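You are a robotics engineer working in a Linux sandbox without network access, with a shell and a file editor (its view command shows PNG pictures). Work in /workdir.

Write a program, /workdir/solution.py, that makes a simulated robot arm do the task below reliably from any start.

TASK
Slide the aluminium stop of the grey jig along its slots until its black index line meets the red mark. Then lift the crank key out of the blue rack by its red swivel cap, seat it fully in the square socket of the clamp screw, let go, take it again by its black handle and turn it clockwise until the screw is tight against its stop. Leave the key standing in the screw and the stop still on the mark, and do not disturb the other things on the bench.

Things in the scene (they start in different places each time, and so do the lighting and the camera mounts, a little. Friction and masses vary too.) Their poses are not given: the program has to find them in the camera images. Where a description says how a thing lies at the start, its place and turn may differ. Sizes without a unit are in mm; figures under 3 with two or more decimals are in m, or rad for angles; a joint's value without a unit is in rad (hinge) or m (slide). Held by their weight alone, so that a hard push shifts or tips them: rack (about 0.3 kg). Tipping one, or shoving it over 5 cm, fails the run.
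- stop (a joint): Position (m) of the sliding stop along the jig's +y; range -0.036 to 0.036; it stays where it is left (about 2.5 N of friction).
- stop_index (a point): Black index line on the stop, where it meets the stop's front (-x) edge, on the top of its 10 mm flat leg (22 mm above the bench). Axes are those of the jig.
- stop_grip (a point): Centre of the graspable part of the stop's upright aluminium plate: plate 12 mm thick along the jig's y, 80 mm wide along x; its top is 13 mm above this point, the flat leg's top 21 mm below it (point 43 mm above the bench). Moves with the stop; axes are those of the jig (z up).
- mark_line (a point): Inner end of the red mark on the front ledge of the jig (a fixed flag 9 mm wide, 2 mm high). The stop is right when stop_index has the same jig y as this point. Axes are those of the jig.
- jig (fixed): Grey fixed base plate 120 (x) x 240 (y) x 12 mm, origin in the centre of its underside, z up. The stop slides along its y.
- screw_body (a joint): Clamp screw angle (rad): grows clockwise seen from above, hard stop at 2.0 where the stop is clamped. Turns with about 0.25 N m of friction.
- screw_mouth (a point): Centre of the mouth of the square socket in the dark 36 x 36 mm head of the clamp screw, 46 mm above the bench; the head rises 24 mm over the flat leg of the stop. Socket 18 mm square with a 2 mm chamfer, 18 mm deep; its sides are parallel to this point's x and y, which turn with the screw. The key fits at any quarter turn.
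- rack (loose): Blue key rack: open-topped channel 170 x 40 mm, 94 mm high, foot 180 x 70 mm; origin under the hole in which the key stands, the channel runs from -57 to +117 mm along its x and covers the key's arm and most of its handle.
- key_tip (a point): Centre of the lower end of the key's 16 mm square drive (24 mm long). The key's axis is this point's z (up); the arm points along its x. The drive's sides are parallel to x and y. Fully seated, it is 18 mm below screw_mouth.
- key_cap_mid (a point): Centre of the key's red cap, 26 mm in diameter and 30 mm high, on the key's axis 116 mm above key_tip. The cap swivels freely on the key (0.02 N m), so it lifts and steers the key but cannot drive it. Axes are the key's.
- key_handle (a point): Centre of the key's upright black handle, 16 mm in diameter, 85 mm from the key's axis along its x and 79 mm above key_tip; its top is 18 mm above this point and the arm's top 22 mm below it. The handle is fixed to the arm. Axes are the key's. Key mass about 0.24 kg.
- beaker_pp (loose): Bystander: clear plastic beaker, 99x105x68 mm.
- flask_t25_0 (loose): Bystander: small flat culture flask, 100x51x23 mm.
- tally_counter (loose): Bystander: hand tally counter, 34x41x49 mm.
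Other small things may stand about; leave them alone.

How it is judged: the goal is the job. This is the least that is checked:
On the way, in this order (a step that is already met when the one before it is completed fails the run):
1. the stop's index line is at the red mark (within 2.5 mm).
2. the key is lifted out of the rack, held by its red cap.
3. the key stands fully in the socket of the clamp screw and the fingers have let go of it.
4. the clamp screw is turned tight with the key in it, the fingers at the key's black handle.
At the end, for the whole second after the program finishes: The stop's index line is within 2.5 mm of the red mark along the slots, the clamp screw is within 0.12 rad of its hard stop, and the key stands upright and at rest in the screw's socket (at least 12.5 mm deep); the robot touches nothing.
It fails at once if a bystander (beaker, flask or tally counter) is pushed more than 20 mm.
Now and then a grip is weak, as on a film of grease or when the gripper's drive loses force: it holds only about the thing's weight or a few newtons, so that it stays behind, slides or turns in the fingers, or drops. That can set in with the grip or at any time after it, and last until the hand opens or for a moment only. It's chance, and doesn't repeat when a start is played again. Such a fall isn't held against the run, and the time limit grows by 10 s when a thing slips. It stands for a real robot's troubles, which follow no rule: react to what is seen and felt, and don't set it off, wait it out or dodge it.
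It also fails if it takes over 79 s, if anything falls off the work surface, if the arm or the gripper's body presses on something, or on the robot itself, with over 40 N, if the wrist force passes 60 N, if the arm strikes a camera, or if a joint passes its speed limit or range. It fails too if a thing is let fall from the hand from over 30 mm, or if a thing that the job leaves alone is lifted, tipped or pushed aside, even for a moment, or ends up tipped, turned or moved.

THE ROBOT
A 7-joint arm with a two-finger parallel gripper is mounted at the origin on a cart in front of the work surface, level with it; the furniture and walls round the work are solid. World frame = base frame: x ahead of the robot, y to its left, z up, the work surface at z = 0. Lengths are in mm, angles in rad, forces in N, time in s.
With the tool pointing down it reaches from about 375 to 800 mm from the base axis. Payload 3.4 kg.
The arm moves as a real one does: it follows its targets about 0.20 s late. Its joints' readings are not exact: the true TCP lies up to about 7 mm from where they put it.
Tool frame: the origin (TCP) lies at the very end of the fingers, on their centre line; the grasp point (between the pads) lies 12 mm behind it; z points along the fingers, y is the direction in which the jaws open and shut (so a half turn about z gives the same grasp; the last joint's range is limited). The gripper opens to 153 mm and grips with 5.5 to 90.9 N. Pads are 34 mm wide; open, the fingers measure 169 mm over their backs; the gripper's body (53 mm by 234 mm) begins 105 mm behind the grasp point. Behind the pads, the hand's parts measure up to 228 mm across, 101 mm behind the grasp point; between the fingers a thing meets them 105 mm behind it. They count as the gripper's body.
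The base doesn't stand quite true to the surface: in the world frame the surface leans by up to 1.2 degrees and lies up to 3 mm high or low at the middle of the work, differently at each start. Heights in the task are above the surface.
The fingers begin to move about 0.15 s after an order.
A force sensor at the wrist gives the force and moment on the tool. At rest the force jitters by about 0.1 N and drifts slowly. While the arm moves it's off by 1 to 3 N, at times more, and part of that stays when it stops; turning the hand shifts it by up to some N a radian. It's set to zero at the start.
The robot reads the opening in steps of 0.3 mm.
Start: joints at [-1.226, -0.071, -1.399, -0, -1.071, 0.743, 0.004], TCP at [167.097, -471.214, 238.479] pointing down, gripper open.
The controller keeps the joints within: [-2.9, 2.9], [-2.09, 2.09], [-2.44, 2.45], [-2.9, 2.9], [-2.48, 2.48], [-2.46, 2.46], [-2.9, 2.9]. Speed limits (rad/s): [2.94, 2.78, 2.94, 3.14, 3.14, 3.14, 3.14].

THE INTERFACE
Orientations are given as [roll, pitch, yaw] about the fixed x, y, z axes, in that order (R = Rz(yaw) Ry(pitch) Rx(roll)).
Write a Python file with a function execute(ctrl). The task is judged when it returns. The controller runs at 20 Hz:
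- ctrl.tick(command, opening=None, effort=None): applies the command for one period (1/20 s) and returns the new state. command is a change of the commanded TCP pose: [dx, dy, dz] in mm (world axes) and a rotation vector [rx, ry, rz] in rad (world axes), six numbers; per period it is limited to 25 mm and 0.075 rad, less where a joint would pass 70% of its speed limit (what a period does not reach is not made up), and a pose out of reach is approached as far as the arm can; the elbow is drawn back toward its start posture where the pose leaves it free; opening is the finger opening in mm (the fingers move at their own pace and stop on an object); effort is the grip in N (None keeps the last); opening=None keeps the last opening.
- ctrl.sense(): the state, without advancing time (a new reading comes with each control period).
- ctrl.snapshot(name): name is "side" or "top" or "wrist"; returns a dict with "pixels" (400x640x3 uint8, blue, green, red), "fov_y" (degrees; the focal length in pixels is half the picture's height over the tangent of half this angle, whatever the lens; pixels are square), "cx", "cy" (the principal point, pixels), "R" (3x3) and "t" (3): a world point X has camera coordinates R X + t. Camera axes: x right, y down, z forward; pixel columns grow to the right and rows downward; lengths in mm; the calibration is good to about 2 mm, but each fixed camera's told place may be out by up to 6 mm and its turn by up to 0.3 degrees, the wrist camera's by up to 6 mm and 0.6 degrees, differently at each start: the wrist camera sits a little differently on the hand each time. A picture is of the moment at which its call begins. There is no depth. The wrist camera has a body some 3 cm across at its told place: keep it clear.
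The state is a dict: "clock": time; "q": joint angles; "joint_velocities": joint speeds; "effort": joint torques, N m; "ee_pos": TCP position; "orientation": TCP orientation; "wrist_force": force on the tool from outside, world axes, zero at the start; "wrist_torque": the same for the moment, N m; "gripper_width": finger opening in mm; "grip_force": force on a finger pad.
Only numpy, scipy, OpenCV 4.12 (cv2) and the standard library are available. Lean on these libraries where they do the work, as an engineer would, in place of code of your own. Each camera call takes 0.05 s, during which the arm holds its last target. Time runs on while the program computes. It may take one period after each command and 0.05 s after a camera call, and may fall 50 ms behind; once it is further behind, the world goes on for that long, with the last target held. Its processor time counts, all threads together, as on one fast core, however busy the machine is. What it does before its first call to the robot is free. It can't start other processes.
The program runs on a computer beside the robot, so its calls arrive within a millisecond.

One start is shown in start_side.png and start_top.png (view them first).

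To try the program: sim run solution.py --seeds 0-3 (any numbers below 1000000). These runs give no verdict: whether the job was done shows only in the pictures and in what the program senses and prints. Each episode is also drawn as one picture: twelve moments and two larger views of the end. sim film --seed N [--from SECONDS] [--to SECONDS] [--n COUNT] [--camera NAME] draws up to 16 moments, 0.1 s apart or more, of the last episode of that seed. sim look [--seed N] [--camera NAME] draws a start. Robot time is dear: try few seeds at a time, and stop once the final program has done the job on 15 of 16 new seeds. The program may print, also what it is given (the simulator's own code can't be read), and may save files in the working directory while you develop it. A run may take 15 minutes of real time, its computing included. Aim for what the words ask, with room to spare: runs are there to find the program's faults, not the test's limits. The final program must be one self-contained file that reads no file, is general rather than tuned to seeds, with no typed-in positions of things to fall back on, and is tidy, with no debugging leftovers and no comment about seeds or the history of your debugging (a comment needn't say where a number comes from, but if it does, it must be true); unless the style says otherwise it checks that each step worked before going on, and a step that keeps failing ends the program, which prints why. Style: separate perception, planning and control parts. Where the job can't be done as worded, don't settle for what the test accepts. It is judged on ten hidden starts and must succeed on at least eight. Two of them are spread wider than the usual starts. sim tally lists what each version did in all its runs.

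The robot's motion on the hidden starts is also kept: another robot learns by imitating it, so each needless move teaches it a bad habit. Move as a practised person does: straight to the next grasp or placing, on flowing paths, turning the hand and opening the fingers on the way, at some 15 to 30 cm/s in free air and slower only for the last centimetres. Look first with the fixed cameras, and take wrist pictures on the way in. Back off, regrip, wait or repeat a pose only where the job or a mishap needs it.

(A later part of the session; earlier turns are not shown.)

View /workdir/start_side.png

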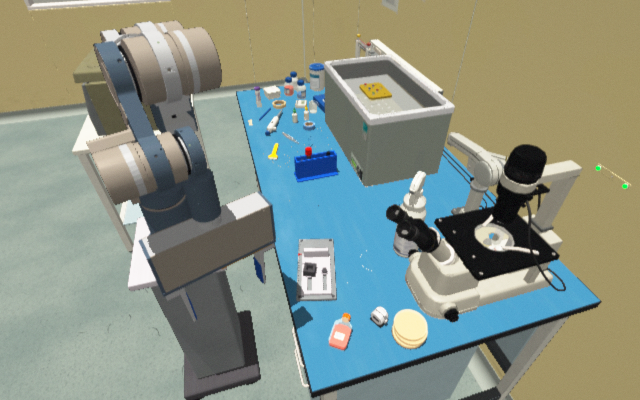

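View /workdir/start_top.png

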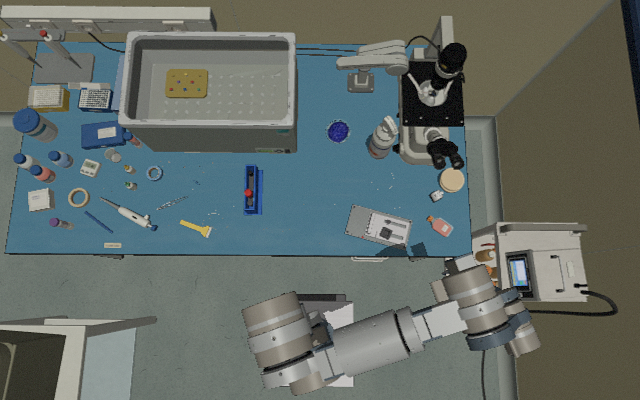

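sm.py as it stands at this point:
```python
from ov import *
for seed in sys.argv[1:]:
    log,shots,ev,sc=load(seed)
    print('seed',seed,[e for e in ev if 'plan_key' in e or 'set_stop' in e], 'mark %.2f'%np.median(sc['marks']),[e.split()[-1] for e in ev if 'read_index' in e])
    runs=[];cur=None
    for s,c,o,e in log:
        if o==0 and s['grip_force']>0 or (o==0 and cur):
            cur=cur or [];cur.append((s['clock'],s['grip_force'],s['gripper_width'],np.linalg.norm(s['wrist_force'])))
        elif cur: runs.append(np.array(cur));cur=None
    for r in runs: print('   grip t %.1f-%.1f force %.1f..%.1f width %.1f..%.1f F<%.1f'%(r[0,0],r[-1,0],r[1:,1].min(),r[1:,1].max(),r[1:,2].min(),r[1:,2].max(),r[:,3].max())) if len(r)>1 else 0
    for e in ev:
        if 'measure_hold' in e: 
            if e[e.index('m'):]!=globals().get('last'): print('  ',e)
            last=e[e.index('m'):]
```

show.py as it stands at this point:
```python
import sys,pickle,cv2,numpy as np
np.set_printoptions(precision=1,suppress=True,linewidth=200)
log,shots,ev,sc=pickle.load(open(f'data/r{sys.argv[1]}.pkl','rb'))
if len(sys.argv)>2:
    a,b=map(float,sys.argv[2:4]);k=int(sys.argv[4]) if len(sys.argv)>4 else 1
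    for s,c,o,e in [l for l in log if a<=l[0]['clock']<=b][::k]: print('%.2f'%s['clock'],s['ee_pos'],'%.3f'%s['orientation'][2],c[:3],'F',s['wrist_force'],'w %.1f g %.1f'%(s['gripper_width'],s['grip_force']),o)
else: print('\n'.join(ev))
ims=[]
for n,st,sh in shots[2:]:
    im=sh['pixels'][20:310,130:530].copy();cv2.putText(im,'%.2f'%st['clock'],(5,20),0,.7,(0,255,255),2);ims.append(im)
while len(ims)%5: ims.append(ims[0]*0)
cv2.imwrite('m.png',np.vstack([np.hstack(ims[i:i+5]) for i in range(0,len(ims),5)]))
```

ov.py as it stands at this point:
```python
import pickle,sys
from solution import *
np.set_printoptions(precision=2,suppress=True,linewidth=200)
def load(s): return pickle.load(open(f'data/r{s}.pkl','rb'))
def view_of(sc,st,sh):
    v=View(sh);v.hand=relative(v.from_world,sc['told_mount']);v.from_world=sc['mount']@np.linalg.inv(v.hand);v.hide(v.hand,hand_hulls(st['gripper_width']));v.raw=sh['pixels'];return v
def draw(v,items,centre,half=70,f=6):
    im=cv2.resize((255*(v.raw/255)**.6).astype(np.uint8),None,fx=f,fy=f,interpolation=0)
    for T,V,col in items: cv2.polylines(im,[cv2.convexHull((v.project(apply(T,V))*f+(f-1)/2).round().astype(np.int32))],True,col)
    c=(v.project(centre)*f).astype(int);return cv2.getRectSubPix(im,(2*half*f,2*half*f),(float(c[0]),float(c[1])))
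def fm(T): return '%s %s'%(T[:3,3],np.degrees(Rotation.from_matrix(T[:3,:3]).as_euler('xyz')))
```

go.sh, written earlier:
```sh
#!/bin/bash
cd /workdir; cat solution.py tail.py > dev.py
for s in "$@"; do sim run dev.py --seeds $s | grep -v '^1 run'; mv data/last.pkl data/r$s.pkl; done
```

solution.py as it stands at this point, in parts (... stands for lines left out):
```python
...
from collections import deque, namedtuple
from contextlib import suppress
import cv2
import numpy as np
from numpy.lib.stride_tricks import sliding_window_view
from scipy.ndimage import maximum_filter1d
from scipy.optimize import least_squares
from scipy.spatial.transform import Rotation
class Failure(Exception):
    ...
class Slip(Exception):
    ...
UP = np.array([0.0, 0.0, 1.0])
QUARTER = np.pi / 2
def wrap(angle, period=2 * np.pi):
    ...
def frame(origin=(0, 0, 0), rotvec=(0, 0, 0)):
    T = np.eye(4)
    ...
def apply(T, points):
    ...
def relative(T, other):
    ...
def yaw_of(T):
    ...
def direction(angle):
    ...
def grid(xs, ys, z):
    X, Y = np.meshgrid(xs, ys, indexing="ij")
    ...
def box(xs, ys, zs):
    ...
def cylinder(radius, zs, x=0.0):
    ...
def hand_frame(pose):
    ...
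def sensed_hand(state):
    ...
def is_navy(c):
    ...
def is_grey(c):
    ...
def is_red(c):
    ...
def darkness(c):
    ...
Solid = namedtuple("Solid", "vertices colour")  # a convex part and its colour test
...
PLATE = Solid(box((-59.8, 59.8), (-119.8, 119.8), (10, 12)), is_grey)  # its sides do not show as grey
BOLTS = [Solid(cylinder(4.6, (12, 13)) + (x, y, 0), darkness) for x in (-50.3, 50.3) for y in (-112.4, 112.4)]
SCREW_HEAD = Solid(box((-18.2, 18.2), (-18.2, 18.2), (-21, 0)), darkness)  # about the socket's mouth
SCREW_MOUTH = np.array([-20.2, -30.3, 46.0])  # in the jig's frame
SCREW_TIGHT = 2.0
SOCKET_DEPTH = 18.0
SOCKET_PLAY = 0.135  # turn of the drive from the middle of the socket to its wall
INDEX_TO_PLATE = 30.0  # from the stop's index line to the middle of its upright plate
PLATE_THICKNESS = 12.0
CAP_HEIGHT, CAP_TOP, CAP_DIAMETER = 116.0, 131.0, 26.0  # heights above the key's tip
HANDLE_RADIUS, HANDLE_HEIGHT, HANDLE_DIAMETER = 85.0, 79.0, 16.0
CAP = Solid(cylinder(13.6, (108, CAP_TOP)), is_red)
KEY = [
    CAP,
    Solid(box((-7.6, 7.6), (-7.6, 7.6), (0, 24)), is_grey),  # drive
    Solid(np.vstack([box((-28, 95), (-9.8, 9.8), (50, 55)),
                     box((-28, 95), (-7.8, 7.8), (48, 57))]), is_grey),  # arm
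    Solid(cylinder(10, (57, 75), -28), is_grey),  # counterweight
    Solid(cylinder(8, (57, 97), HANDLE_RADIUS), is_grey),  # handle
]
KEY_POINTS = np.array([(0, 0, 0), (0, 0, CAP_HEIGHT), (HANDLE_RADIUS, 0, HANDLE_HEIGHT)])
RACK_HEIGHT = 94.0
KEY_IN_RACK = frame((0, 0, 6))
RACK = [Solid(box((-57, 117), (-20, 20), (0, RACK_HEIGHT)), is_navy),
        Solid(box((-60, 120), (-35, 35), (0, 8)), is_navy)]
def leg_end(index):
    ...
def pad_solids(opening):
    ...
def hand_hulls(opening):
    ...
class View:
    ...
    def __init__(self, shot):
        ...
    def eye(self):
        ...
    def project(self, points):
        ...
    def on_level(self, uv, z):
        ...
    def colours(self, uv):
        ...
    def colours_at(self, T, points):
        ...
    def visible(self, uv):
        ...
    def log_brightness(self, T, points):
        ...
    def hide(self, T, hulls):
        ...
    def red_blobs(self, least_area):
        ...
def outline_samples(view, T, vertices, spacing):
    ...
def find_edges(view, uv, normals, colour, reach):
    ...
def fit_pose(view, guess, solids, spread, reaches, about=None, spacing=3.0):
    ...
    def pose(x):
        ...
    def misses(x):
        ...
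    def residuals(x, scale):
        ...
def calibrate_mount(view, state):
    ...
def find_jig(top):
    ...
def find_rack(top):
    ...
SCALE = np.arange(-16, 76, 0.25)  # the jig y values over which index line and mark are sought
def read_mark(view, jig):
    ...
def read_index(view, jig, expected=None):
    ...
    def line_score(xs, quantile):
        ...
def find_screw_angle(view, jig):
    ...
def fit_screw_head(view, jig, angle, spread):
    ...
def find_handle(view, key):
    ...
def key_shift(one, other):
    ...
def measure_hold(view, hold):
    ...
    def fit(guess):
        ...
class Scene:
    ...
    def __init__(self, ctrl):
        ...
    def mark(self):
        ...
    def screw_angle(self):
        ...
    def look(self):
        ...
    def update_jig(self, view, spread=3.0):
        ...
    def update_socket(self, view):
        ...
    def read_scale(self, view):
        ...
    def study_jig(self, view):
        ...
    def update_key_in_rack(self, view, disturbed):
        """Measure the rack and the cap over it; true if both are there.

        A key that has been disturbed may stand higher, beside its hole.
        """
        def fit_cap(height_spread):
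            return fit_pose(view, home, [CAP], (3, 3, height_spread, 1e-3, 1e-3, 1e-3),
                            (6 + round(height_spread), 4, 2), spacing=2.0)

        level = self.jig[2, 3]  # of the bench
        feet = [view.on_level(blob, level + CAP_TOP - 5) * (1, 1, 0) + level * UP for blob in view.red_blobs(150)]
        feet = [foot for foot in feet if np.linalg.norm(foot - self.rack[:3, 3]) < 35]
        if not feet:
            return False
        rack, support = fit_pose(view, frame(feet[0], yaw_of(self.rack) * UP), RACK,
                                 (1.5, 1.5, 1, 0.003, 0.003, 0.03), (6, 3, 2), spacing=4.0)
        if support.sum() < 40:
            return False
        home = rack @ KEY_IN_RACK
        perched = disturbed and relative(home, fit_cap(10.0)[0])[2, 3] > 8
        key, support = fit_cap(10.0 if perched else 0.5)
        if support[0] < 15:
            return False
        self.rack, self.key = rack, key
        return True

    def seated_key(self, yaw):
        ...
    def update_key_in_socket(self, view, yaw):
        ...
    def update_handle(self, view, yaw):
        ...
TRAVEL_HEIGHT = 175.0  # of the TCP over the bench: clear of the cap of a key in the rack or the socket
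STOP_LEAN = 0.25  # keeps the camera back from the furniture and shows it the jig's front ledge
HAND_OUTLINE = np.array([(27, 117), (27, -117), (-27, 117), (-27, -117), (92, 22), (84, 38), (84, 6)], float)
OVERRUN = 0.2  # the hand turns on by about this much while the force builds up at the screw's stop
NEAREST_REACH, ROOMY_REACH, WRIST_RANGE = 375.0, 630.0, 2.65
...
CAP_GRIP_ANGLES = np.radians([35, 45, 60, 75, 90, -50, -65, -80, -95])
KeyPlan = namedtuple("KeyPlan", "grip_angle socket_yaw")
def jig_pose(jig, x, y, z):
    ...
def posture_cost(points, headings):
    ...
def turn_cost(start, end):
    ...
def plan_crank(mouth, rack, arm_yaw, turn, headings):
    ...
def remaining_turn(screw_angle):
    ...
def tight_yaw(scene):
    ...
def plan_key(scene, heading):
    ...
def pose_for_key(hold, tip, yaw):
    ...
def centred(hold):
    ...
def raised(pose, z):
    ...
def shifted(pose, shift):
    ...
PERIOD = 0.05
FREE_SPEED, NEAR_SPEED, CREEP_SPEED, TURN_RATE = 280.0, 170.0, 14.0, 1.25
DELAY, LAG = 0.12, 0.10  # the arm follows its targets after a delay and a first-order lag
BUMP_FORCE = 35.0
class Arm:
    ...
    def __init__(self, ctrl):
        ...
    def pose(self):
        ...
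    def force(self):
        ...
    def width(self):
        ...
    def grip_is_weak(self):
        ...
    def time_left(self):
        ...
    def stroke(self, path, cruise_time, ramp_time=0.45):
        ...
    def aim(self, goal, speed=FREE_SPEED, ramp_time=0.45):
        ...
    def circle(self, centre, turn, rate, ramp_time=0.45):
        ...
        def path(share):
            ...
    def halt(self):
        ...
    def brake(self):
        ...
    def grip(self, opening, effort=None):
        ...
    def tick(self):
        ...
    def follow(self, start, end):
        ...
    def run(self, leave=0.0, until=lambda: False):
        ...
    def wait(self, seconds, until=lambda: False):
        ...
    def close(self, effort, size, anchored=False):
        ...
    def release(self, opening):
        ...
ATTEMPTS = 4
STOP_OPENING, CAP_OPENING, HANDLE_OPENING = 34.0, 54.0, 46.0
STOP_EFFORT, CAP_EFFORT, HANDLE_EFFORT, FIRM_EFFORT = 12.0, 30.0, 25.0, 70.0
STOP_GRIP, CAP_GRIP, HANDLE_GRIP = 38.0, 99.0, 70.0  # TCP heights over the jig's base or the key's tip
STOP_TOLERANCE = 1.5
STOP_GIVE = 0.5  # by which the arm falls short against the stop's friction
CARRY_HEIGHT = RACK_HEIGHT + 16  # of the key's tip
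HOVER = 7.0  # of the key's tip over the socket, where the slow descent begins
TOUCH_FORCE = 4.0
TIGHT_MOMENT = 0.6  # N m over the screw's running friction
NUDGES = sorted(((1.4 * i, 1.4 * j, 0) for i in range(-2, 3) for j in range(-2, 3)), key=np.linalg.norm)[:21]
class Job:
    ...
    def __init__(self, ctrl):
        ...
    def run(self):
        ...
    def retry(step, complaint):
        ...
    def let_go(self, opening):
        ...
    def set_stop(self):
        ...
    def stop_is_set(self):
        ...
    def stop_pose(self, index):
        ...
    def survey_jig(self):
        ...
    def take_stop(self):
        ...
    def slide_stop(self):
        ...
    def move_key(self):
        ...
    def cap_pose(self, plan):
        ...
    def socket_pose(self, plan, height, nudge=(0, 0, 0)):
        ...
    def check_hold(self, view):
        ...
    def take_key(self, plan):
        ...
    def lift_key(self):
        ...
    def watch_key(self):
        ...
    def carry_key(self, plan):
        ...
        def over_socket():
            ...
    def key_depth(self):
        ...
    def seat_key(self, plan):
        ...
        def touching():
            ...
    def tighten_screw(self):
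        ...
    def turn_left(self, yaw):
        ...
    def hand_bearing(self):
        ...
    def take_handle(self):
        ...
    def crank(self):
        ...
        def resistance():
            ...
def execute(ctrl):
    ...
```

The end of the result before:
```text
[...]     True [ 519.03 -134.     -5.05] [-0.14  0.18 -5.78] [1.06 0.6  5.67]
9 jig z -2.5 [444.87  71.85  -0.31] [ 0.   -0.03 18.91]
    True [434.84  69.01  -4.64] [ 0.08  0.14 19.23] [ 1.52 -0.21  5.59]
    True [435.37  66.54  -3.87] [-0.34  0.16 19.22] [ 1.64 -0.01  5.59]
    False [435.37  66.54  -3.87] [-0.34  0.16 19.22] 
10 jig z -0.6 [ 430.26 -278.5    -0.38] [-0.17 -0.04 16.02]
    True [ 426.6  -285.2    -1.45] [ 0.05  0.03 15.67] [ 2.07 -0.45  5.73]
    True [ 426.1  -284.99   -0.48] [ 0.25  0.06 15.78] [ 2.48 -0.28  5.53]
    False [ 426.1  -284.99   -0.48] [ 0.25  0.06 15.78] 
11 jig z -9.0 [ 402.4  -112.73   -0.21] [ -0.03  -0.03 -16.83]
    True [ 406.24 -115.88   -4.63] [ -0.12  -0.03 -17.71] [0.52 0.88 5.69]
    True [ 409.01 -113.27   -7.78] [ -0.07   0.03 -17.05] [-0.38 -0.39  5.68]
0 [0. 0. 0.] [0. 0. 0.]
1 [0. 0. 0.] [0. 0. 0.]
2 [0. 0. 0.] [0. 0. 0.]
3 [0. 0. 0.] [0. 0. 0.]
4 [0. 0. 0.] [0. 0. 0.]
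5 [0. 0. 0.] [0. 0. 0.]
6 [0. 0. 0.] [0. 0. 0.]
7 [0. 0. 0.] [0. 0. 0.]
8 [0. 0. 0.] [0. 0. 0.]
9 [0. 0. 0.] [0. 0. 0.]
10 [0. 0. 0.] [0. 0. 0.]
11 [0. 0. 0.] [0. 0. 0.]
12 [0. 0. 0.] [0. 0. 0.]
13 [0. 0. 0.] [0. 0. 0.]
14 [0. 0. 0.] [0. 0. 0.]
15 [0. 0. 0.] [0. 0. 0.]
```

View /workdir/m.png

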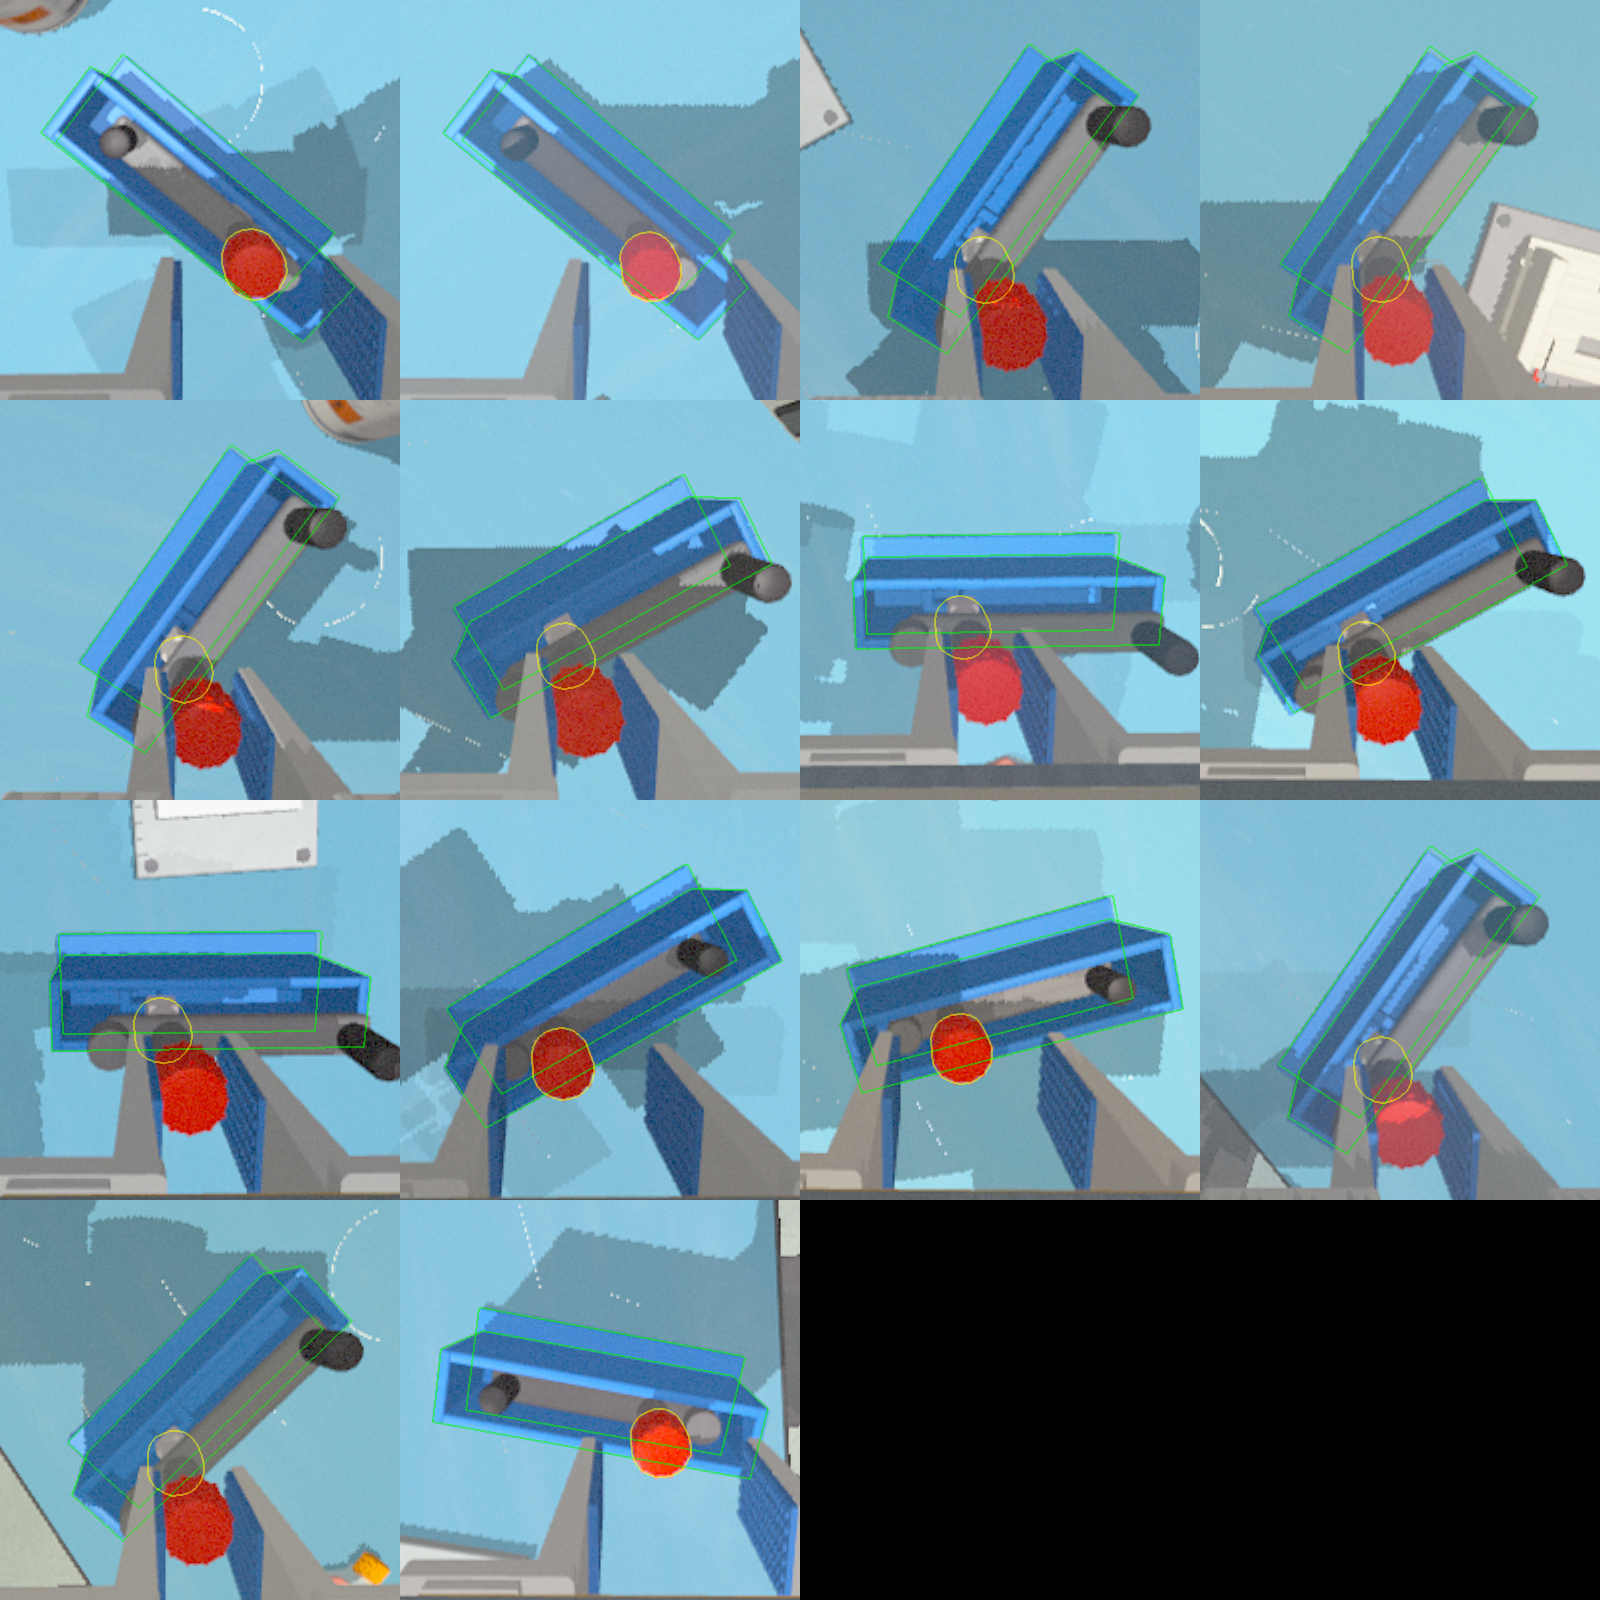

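```bash
cd /workdir && python - <<'E'
s=open('solution.py').read()
def rep(a,b):
    global s
    assert s.count(a)==1,a
    s=s.replace(a,b)
rep('''        feet = [foot for foot in feet if np.linalg.norm(foot - self.rack[:3, 3]) < 35]
        if not feet:
            return False
        rack, support = fit_pose(view, frame(feet[0], yaw_of(self.rack) * UP), RACK,
''','''        misses = [np.linalg.norm(foot - self.rack[:3, 3]) for foot in feet]
        if min(misses, default=np.inf) > 35:
            return False
        rack, support = fit_pose(view, frame(feet[np.argmin(misses)], yaw_of(self.rack) * UP), RACK,
''')
open('solution.py','w').write(s)
E
./go.sh 100 105 108; python sm.py 100 105 108; python show.py 100 | head -40
```

View /workdir/m.png

```text
seed 100: ran (25.78 s, 0.08 s of it while the program computed)
  peaks (forces smoothed over 0.04 s; joint_speed as a share of its limit): {'wrist_N': 20.65, 'joint_speed': 0.44}
  printed:
    15.08 touch depth -1.3
    15.88 touch depth -1.5
    16.58 touch depth -1.6
    18.13 touch depth 16.5
    Done: the stop is on the mark and the screw is tight.
    index-mark 0.21  screw0 0.46 screw 2.020 (n=23) handle left 0.05
seed 100 drawn, picture: /workdir/pics/film_53_100.png
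seed 105: ran (21.98 s, 0.18 s of it while the program computed)
  peaks (forces smoothed over 0.04 s; joint_speed as a share of its limit): {'wrist_N': 13.82, 'joint_speed': 0.41}
  printed:
    14.38 touch depth 17.9
    Done: the stop is on the mark and the screw is tight.
    index-mark 0.14  screw0 0.36 screw 2.010 (n=45) handle left 0.02
seed 105 drawn, picture: /workdir/pics/film_54_105.png
seed 108: ran (33.88 s, 1.58 s of it while the program computed)
  peaks (forces smoothed over 0.04 s; joint_speed as a share of its limit): {'wrist_N': 19.3, 'joint_speed': 0.39}
  printed:
    13.10 touch depth 0.5
    14.06 touch depth 0.7
    15.01 touch depth 0.6
    16.07 touch depth 0.6
    17.02 touch depth 0.6
    18.02 touch depth 0.7
    18.97 touch depth 0.8
    19.97 touch depth 0.5
    20.87 touch depth 0.5
    21.87 touch depth 0.8
    22.87 touch depth 0.6
    23.82 touch depth 0.6
    24.82 touch depth 0.5
    25.77 touch depth 0.7
    26.72 touch depth 0.8
    27.72 touch depth 0.6
    28.67 touch depth 0.7
    29.67 touch depth 0.5
    30.62 touch depth 0.5
    31.62 touch depth 0.5
    32.52 touch depth 0.5
    Stopped: the key's drive does not find the socket
seed 108 drawn, picture: /workdir/pics/film_55_108.png
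seed 100 ['7.88 set_stop -> True', '7.88 plan_key -> -0.87 -0.74'] mark 61.45 ['None', 'None', 'None', 'None', '3.69', '3.51', '3.65', 'None', '61.66']
   grip t 5.9-7.0 force 12.0..12.0 width 12.1..12.1 F<13.1
   grip t 11.2-18.1 force 29.9..30.0 width 25.3..25.3 F<25.8
   grip t 21.0-23.4 force 25.0..25.2 width 15.3..15.3 F<13.6
   12.03 measure_hold -> [  -3.7   -0.9 -101.2] [ 0.9  1.2 50.5]
   12.48 measure_hold -> [  -4.4   -0.6 -100.4] [ 1.3  1.5 50.6]
seed 105 ['6.58 set_stop -> True', '6.58 plan_key -> -0.87 -0.36'] mark 47.18 ['None', '4.17', '3.75', '3.90', '47.31']
   grip t 4.7-5.7 force 12.0..12.0 width 12.1..12.1 F<14.1
   grip t 9.7-14.3 force 29.9..30.0 width 25.3..25.3 F<11.0
   grip t 17.0-19.6 force 24.9..25.1 width 15.3..15.3 F<14.0
   10.63 measure_hold -> [  -4.    -1.  -102.8] [ 0.6  1.3 50. ]
   11.08 measure_hold -> [  -3.9   -1.2 -102.2] [ 0.6  1.5 50.3]
seed 108 ['6.48 set_stop -> True', '6.48 plan_key -> -0.87 1.05'] mark 46.17 ['-0.23', '-0.40', '-0.72', '-0.11', '46.74']
   grip t 4.6-5.6 force 12.0..12.0 width 12.1..12.1 F<13.5
   10.03 measure_hold -> [  -1.4    0.7 -101.2] [ 0.5 -0.1 50.2]
   10.48 measure_hold -> [  -1.2    0.9 -101.3] [ 0.5 -0.2 50.1]
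   11.54 measure_hold -> [  -5.4    0.1 -101.2] [ 2.1  0.8 66. ]
   12.00 measure_hold -> [ -7.6  -1.6 -99.7] [ 3.1  1.9 69.8]
   13.10 measure_hold -> None
0.18 fit_pose -> [500.6 166.2  -0.8] [ -0.    0.  -15.7] [122]
0.18 fit_pose -> [ 546.  -246.5   -0.5] [-0.2 -0.  19.5] [28 70]
0.18 fit_pose -> [ 166.7 -467.3  238. ] [ -0.3   0.1 -70.7] [ 88 102]
2.73 fit_pose -> [501.1 174.5  -5. ] [  1.4   1.4 -15.3] [164]
2.73 read_mark -> 62.44
2.73 read_index -> None
2.73 fit_pose -> [473.3 150.8  40.8] [  0.6   1.9 -41.8] [59]
3.08 fit_pose -> [501.5 173.7  -2.9] [  1.2   2.  -15.2] [162  14   3   5   2   5]
3.08 read_mark -> 61.76
3.08 read_index -> None
3.08 fit_pose -> [473.6 149.5  43.2] [  0.2   2.3 -41.8] [54]
3.13 fit_pose -> [501.5 173.6  -1.9] [  1.3   2.7 -15.1] [167  12   3   5   3   4]
3.13 read_mark -> 62.05
3.13 read_index -> None
3.13 fit_pose -> [473.6 149.4  44.4] [  0.    3.  -41.3] [60]
3.43 fit_pose -> [501.9 172.   -4.9] [ -0.7   1.5 -15.8] [169  29   7   6   5   6]
3.43 read_mark -> 61.36
3.43 read_index -> None
3.43 fit_pose -> [475.1 148.8  42. ] [ -1.3   1.  -42.2] [62]
3.58 fit_pose -> [501.3 170.7  -5.4] [ -0.9   1.1 -15.9] [168  31   7   6   6   6]
3.58 read_mark -> 61.45
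3.58 read_index -> 3.69
3.58 fit_pose -> [474.6 147.6  41.5] [ -1.3   0.6 -42.3] [62]
3.93 fit_pose -> [502.1 172.   -5.7] [ -0.8   1.1 -15.9] [143  30   5   6   2   6]
3.93 read_mark -> 61.16
3.93 read_index -> 3.51
3.93 fit_pose -> [475.2 148.8  41.2] [ -1.2   0.6 -42.4] [64]
3.93 survey_jig -> None
4.53 fit_pose -> [502.3 168.8  -5.8] [ -0.8   1.2 -15.9] [180  40   4   7   4   7]
4.53 read_mark -> 61.39
4.53 read_index -> 3.65
4.53 fit_pose -> [475.3 145.4  41. ] [ -1.2   0.7 -42. ] [82]
5.03 fit_pose -> [502.3 170.4  -6.1] [ -0.7   0.9 -15.8] [167  48   6   8   5   8]
5.03 read_mark -> None
5.03 read_index -> None
5.03 fit_pose -> [475.3 147.1  40.7] [ -1.1   0.5 -42.4] [95]
5.88 take_stop -> None
7.03 slide_stop -> None
7.88 fit_pose -> [501.3 170.7  -1.1] [ -1.2   1.  -15.9] [126  38   4   8   7   8]
7.88 read_mark -> None
```

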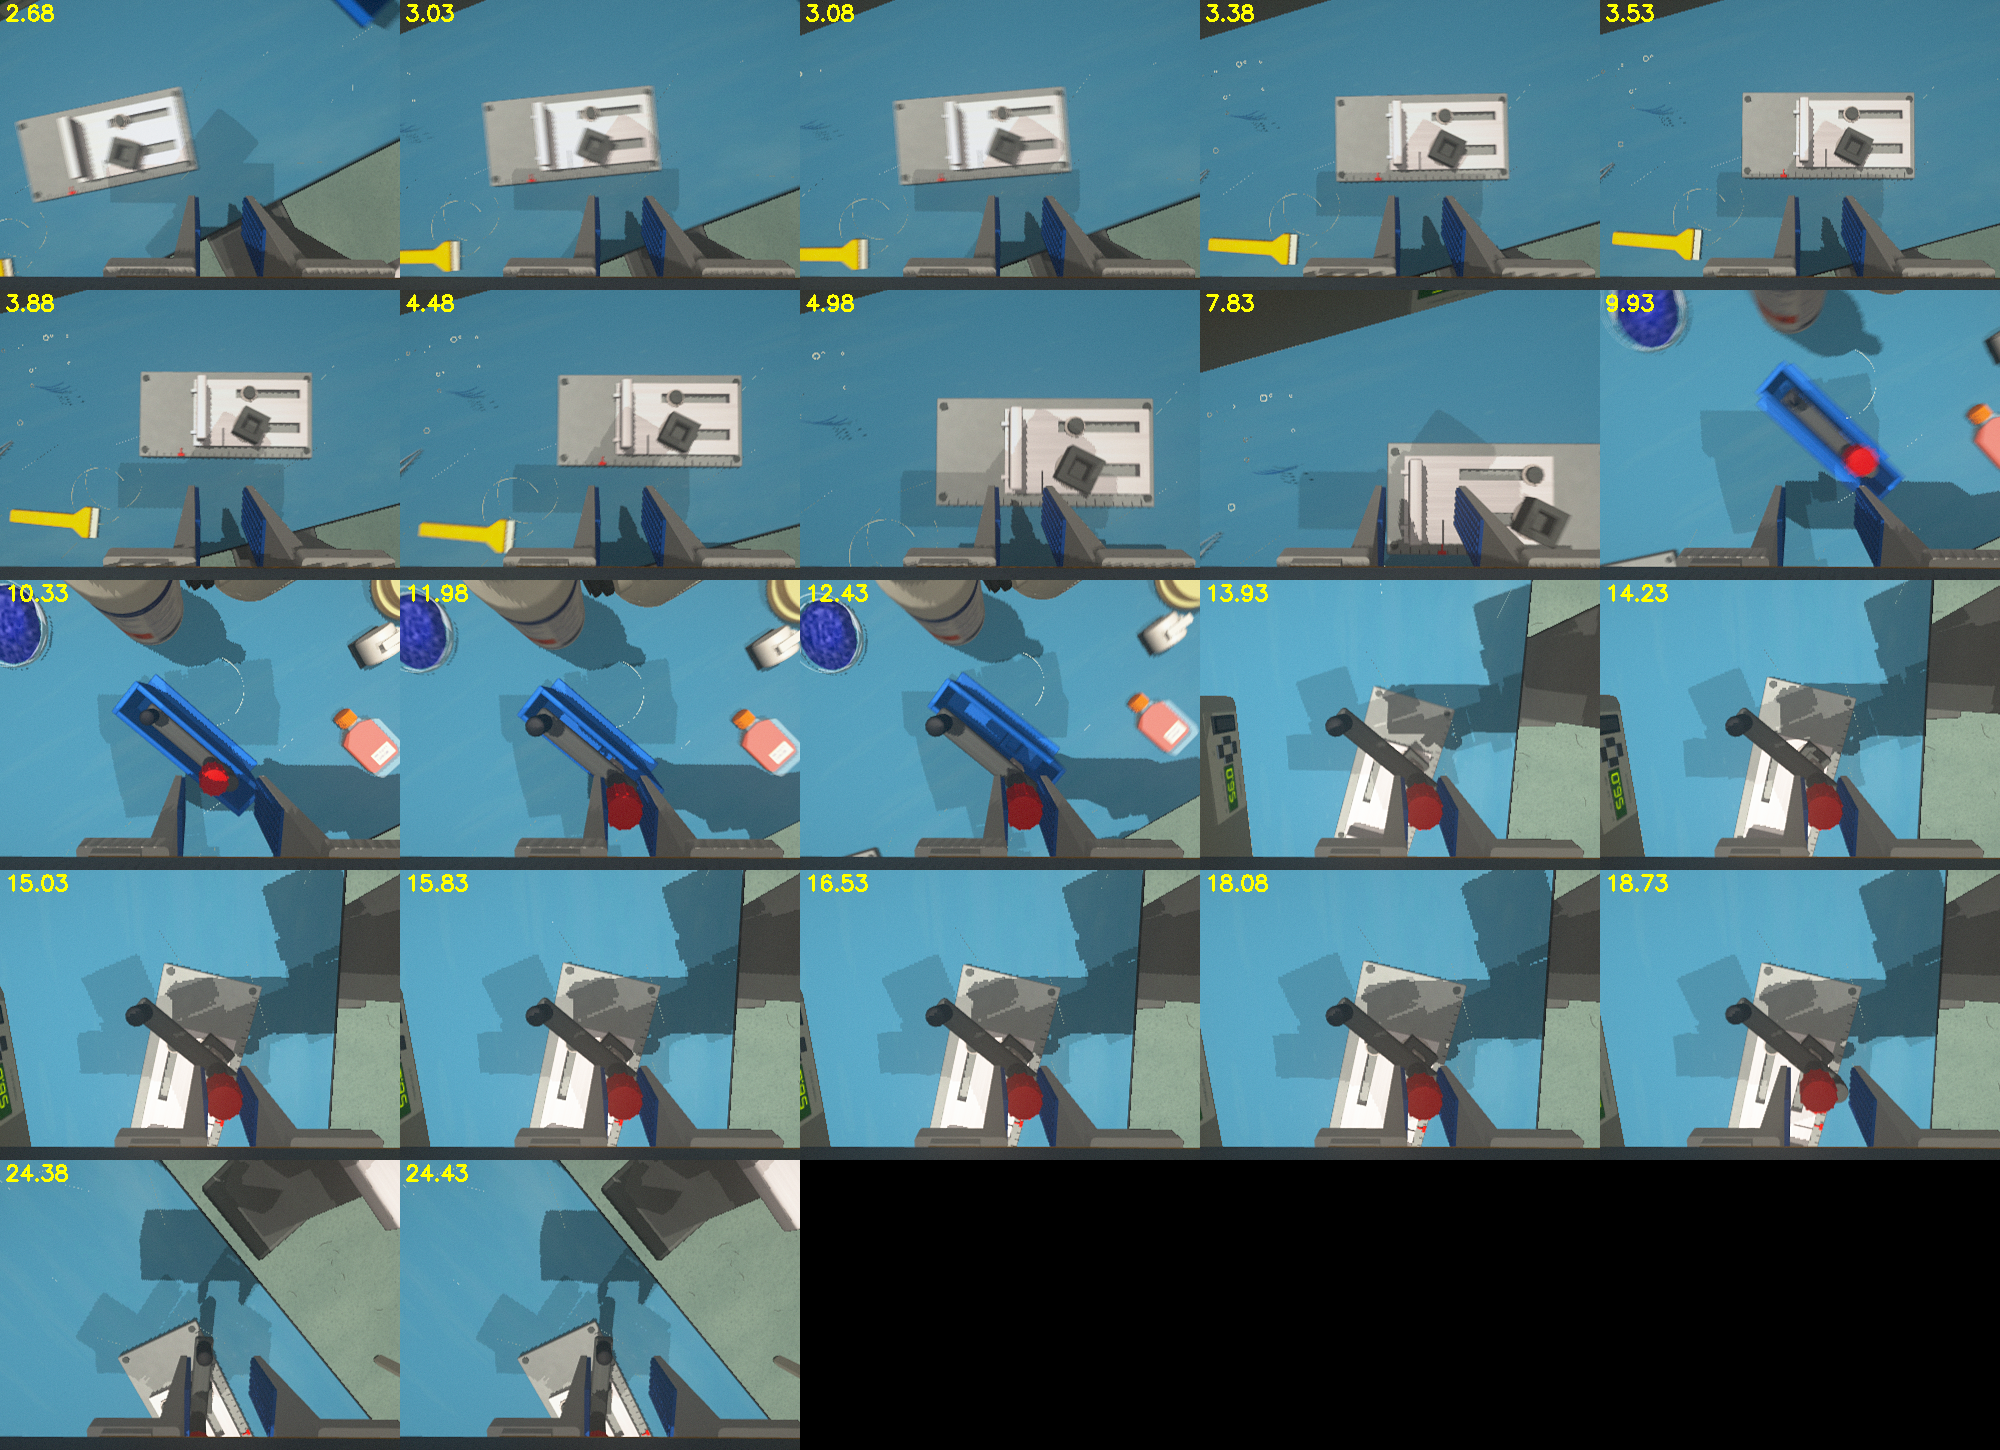

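```bash
cd /workdir && python show.py 108 | grep -v read_ | sed -n 20,75p; python show.py 108 10 13.2 2; cat > w2.py <<'E'
from ov import *
log,shots,ev,sc=load(sys.argv[1]);t0=float([e for e in ev if 'take_key' in e][0].split()[0])
s0=[l[0] for l in log if l[0]['clock']<=t0+.001][-1];hold=centred(relative(sensed_hand(s0),sc['key']));ims=[]
for n,st,sh in [x for x in shots if x[1]['clock']>t0][:6]:
    v=view_of(sc,st,sh);h=measure_hold(v,hold);hold=hold if h is None else h;T=v.hand@hold
    ims.append(draw(v,[(T,k.vertices,(0,255,0)) for k in KEY],apply(T,(20,0,70)),80,4))
cv2.imwrite('m.png',np.vstack([np.hstack(ims[:3]),np.hstack(ims[3:])]))
E
python w2.py 108
```

View /workdir/m.png

```text
8.38 fit_pose -> [600.5 -98.4  -1.2] [ 0.4  0.  18.1] [50 39]
8.38 fit_pose -> [600.4 -99.2   4.6] [ 0.4  0.  18.1] [51]
9.23 take_key -> None
10.03 fit_pose -> [602.5 -99.6  78.4] [ 0.4 -0.3 18.2] [52 12 90  0  5]
10.03 measure_hold -> [  -1.4    0.7 -101.2] [ 0.5 -0.1 50.2]
10.03 lift_key -> None
10.48 fit_pose -> [589.2 -89.1 104.8] [ 0.6 -0.1 20.8] [52 12 91  0  8]
10.48 measure_hold -> [  -1.2    0.9 -101.3] [ 0.5 -0.2 50.1]
11.48 fit_pose -> [427.6  75.3 103.5] [ 1.7  0.6 66.4] [50  1  3  1  0]
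11.48 fit_pose -> [434.   73.8  82.5] [-2.2 -2.2 63.6] [20  0  2  0  0]
11.48 fit_pose -> [429.6  74.2  92.6] [-0.5 -1.1 62.4] [36  0  1  0  0]
11.48 fit_pose -> [430.1  75.3 100.2] [ 0.2 -0.5 61.3] [48  0  1  0  0]
11.54 fit_pose -> [427.5  75.  105.8] [ 2.   1.1 66. ] [50  1  4  0  0]
11.54 fit_pose -> [429.3  73.6 117.2] [ 3.   1.7 66.6] [17  2  4  0  0]
11.54 fit_pose -> [433.8  73.8 127.6] [-0.5 -0.8 65.8] [13  3  3  0  0]
11.54 fit_pose -> [427.2  74.6 103.6] [ 1.9  0.7 74. ] [50  2  8  0  5]
11.54 measure_hold -> [  -5.4    0.1 -101.2] [ 2.1  0.8 66. ]
11.60 fit_pose -> [444.9 115.8  -1.5] [ 0.4 -0.3 -5.3] [119  14   0   6   6   7]
11.60 fit_pose -> [422.3  87.1  44.2] [  0.5  -0.1 -29.9] [27]
11.90 fit_pose -> [420.4  82.1  74.4] [ 2.3  1.2 77.5] [47  3 14  0  2]
11.90 fit_pose -> [422.   80.9  54.5] [-0.9 -0.5 83.6] [33  0 30  0  1]
11.90 fit_pose -> [425.7  82.5  63.3] [-1.7 -0.7 83.7] [36  0 32  1  0]
11.90 fit_pose -> [420.   82.2  72.9] [ 2.3  1.  76.6] [46  3 12  0  2]
11.95 fit_pose -> [420.6  82.6  77.5] [ 2.7  1.4 76.1] [49  4 10  0  4]
11.95 fit_pose -> [421.8  82.9  79.7] [ 2.6  1.3 77.6] [48  3 14  0  3]
11.95 fit_pose -> [425.4  82.1  97.9] [ 1.5  0.3 72.8] [15  1  8  0  6]
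12.00 fit_pose -> [420.4  81.4  75.7] [ 2.5  1.7 77.5] [49  4 15  0  2]
12.00 measure_hold -> [ -7.6  -1.6 -99.7] [ 3.1  1.9 69.8]
12.00 fit_pose -> [445.2 115.7  -1.3] [ 0.3 -0.2 -5.2] [126  15   0   7   7   7]
12.00 fit_pose -> [422.4  86.9  44.4] [  0.4  -0.1 -29.7] [31]
12.15 carry_key -> None
13.05 fit_pose -> [422.9  86.3  43.6] [-0.3  1.1 64.2] [52  4  0  0  0]
13.05 fit_pose -> [417.6  86.   23.4] [ 0.   0.5 59. ] [31  2  0  0  0]
13.05 fit_pose -> [420.5  86.   33.8] [-0.4  0.6 61. ] [35  4  0  0  0]
13.05 fit_pose -> [422.5  86.2  41.2] [-0.5  1.  63.4] [47  4  0  0  0]
13.10 fit_pose -> [423.   86.7  46.8] [ 0.2  1.3 64.9] [50  4  0  0  0]
13.10 fit_pose -> [424.4  86.9  52.7] [ 0.4  1.5 65.7] [33  3  0  0  0]
13.10 fit_pose -> [430.2  86.7  69.1] [-2.7  0.5 68.9] [8 4 0 0 5]
13.10 fit_pose -> [422.4  85.9  43.6] [-0.1  1.4 66.9] [50  5  0  0  0]
13.10 measure_hold -> None
13.10 touch depth 0.5
14.00 fit_pose -> [420.7  84.8  43.4] [-0.1  1.2 63.9] [47  4  0  0  0]
14.00 fit_pose -> [418.7  84.   23.3] [-1.3 -0.2 58.1] [32  0  1  0  0]
14.00 fit_pose -> [419.2  84.5  36.1] [-0.5  0.7 61.3] [41  4  0  0  0]
14.00 fit_pose -> [420.4  84.6  40.9] [-0.4  1.  63.5] [46  4  0  0  0]
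14.06 fit_pose -> [421.1  85.2  46.6] [ 0.3  1.4 64.4] [50  3  0  0  0]
14.06 fit_pose -> [422.1  85.6  52.2] [ 0.7  1.6 66.1] [36  3  0  0  0]
14.06 fit_pose -> [423.6  86.   66.6] [-0.6  0.5 61.2] [9 2 0 0 0]
14.06 fit_pose -> [420.8  84.7  45. ] [ 0.1  1.5 67.1] [50  5  0  0  0]
14.06 measure_hold -> None
14.06 touch depth 0.7
14.96 fit_pose -> [423.5  85.9  43.4] [-0.2  1.  62.9] [49  4  0  0  0]
14.96 fit_pose -> [421.3  84.6  23.6] [-1.4 -0.2 58.1] [31  0  1  0  0]
14.96 fit_pose -> [422.4  85.6  36.8] [-0.6  0.5 60. ] [43  4  0  0  0]
14.96 fit_pose -> [423.2  85.6  41. ] [-0.4  0.8 62.7] [46  4  0  0  0]
15.01 fit_pose -> [423.7  85.9  46.3] [ 0.2  1.3 63.9] [50  4  0  0  0]
10.08 [ 603.5 -101.   195.3] 2.584 [-0.2  0.2  2.3] F [-0.2 -0.4 -2.3] w 25.3 g 30.0 0
10.18 [ 603. -101.  203.] 2.585 [-2.   2.1  0.2] F [ 0.1 -0.2 -2.8] w 25.3 g 30.0 0
10.28 [ 600.2 -100.1  205.1] 2.590 [-5.6  5.8  0.1] F [ 0.6 -1.  -3.3] w 25.3 g 30.0 0
10.38 [594.4 -95.3 205.8] 2.610 [-8.5  8.9  0.1] F [ 0.5 -1.2 -2.3] w 25.3 g 30.0 0
10.53 [576.9 -77.  206.6] 2.679 [-9.3  9.7  0.1] F [-0.5 -0.2 -3.5] w 25.3 g 30.0 0
10.63 [563.9 -63.6 207. ] 2.730 [-9.3  9.7  0.1] F [ 1.6  0.8 -2.9] w 25.3 g 30.0 0
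10.73 [549.7 -48.3 207.5] 2.792 [-9.3  9.7  0.1] F [ 0.8  0.6 -2.2] w 25.3 g 30.0 0
10.83 [532.4 -30.2 207.9] 2.864 [-9.3  9.7  0.1] F [ 0.3 -1.  -2.5] w 25.3 g 30.0 0
10.93 [513.9 -11.1 208.1] 2.939 [-9.3  9.7  0.1] F [ 0.2 -0.8 -3.1] w 25.3 g 30.0 0
11.03 [495.4   8.3 208.4] 3.016 [-9.3  9.7  0.1] F [-1.7  0.2 -4.5] w 25.3 g 30.0 0
11.13 [476.9  27.7 208.7] 3.093 [-8.5  8.9 -0. ] F [ 0.9 -0.3 -2.1] w 25.3 g 30.0 0
11.23 [458.7  46.6 208.8] -3.115 [-5.6  5.8 -1.7] F [ 0.6 -0.3 -2.3] w 25.3 g 30.0 0
11.33 [442.8  63.4 208.3] -3.048 [-2.   2.1 -4.8] F [-0.7 -0.6 -3.3] w 25.3 g 30.0 0
11.43 [432.1  75.3 204.9] -3.001 [-0.2  0.2 -7.4] F [-0.1  1.1 -2.3] w 25.3 g 30.0 0
11.70 [423.1  82.6 185. ] -2.967 [-0.   0.3 -7.5] F [-0.2 -0.3 -2.9] w 25.3 g 30.0 0
11.80 [425.7  83.4 180.1] -2.984 [-0.1  0.5 -5. ] F [ 1.  -0.2 -1.1] w 25.3 g 30.0 0
12.05 [421.6  84.4 156.4] -3.121 [-0.1  0.5 -2. ] F [-0.6 -0.4 -3.5] w 25.3 g 30.0 0
12.15 [422.7  84.9 154.2] 3.118 [ 0.1  0.6 -0.6] F [ 0.3 -0.2 -3. ] w 25.3 g 30.0 0
12.25 [424.2  85.6 153. ] 3.059 [ 0.   0.2 -0.6] F [ 1.  -0.6 -3.2] w 25.3 g 30.0 0
12.35 [423.7  86.6 151.4] 3.016 [-0.   0.1 -0.6] F [ 0.1  0.4 -3. ] w 25.3 g 30.0 0
12.45 [423.2  87.4 149.9] 2.996 [ 0.1  0.1 -0.6] F [-0.7 -0.7 -2.9] w 25.3 g 30.0 0
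12.55 [423.8  88.  148.9] 2.986 [ 0.1  0.  -0.6] F [ 0.1 -0.4 -2.7] w 25.3 g 30.0 0
12.65 [424.4  88.3 148. ] 2.982 [-0.   0.  -0.7] F [ 0.1 -0.1 -2.9] w 25.3 g 30.0 0
12.75 [424.4  88.5 146.7] 2.981 [-0.  -0.  -0.7] F [ 0.3 -0.5 -2.7] w 25.3 g 30.0 0
12.85 [424.3  88.6 145.2] 2.980 [-0.  -0.  -0.7] F [-0.2 -0.1 -2.7] w 25.3 g 30.0 0
12.95 [424.3  88.6 144. ] 2.980 [-0.  -0.  -0.7] F [-1.2 -1.3 10. ] w 25.3 g 30.0 0
13.15 [425.1  88.7 144.1] 2.980 [-0.2 -0.2  0.4] F [-1.1 -1.4  5.2] w 25.1 g 70.0 0
```

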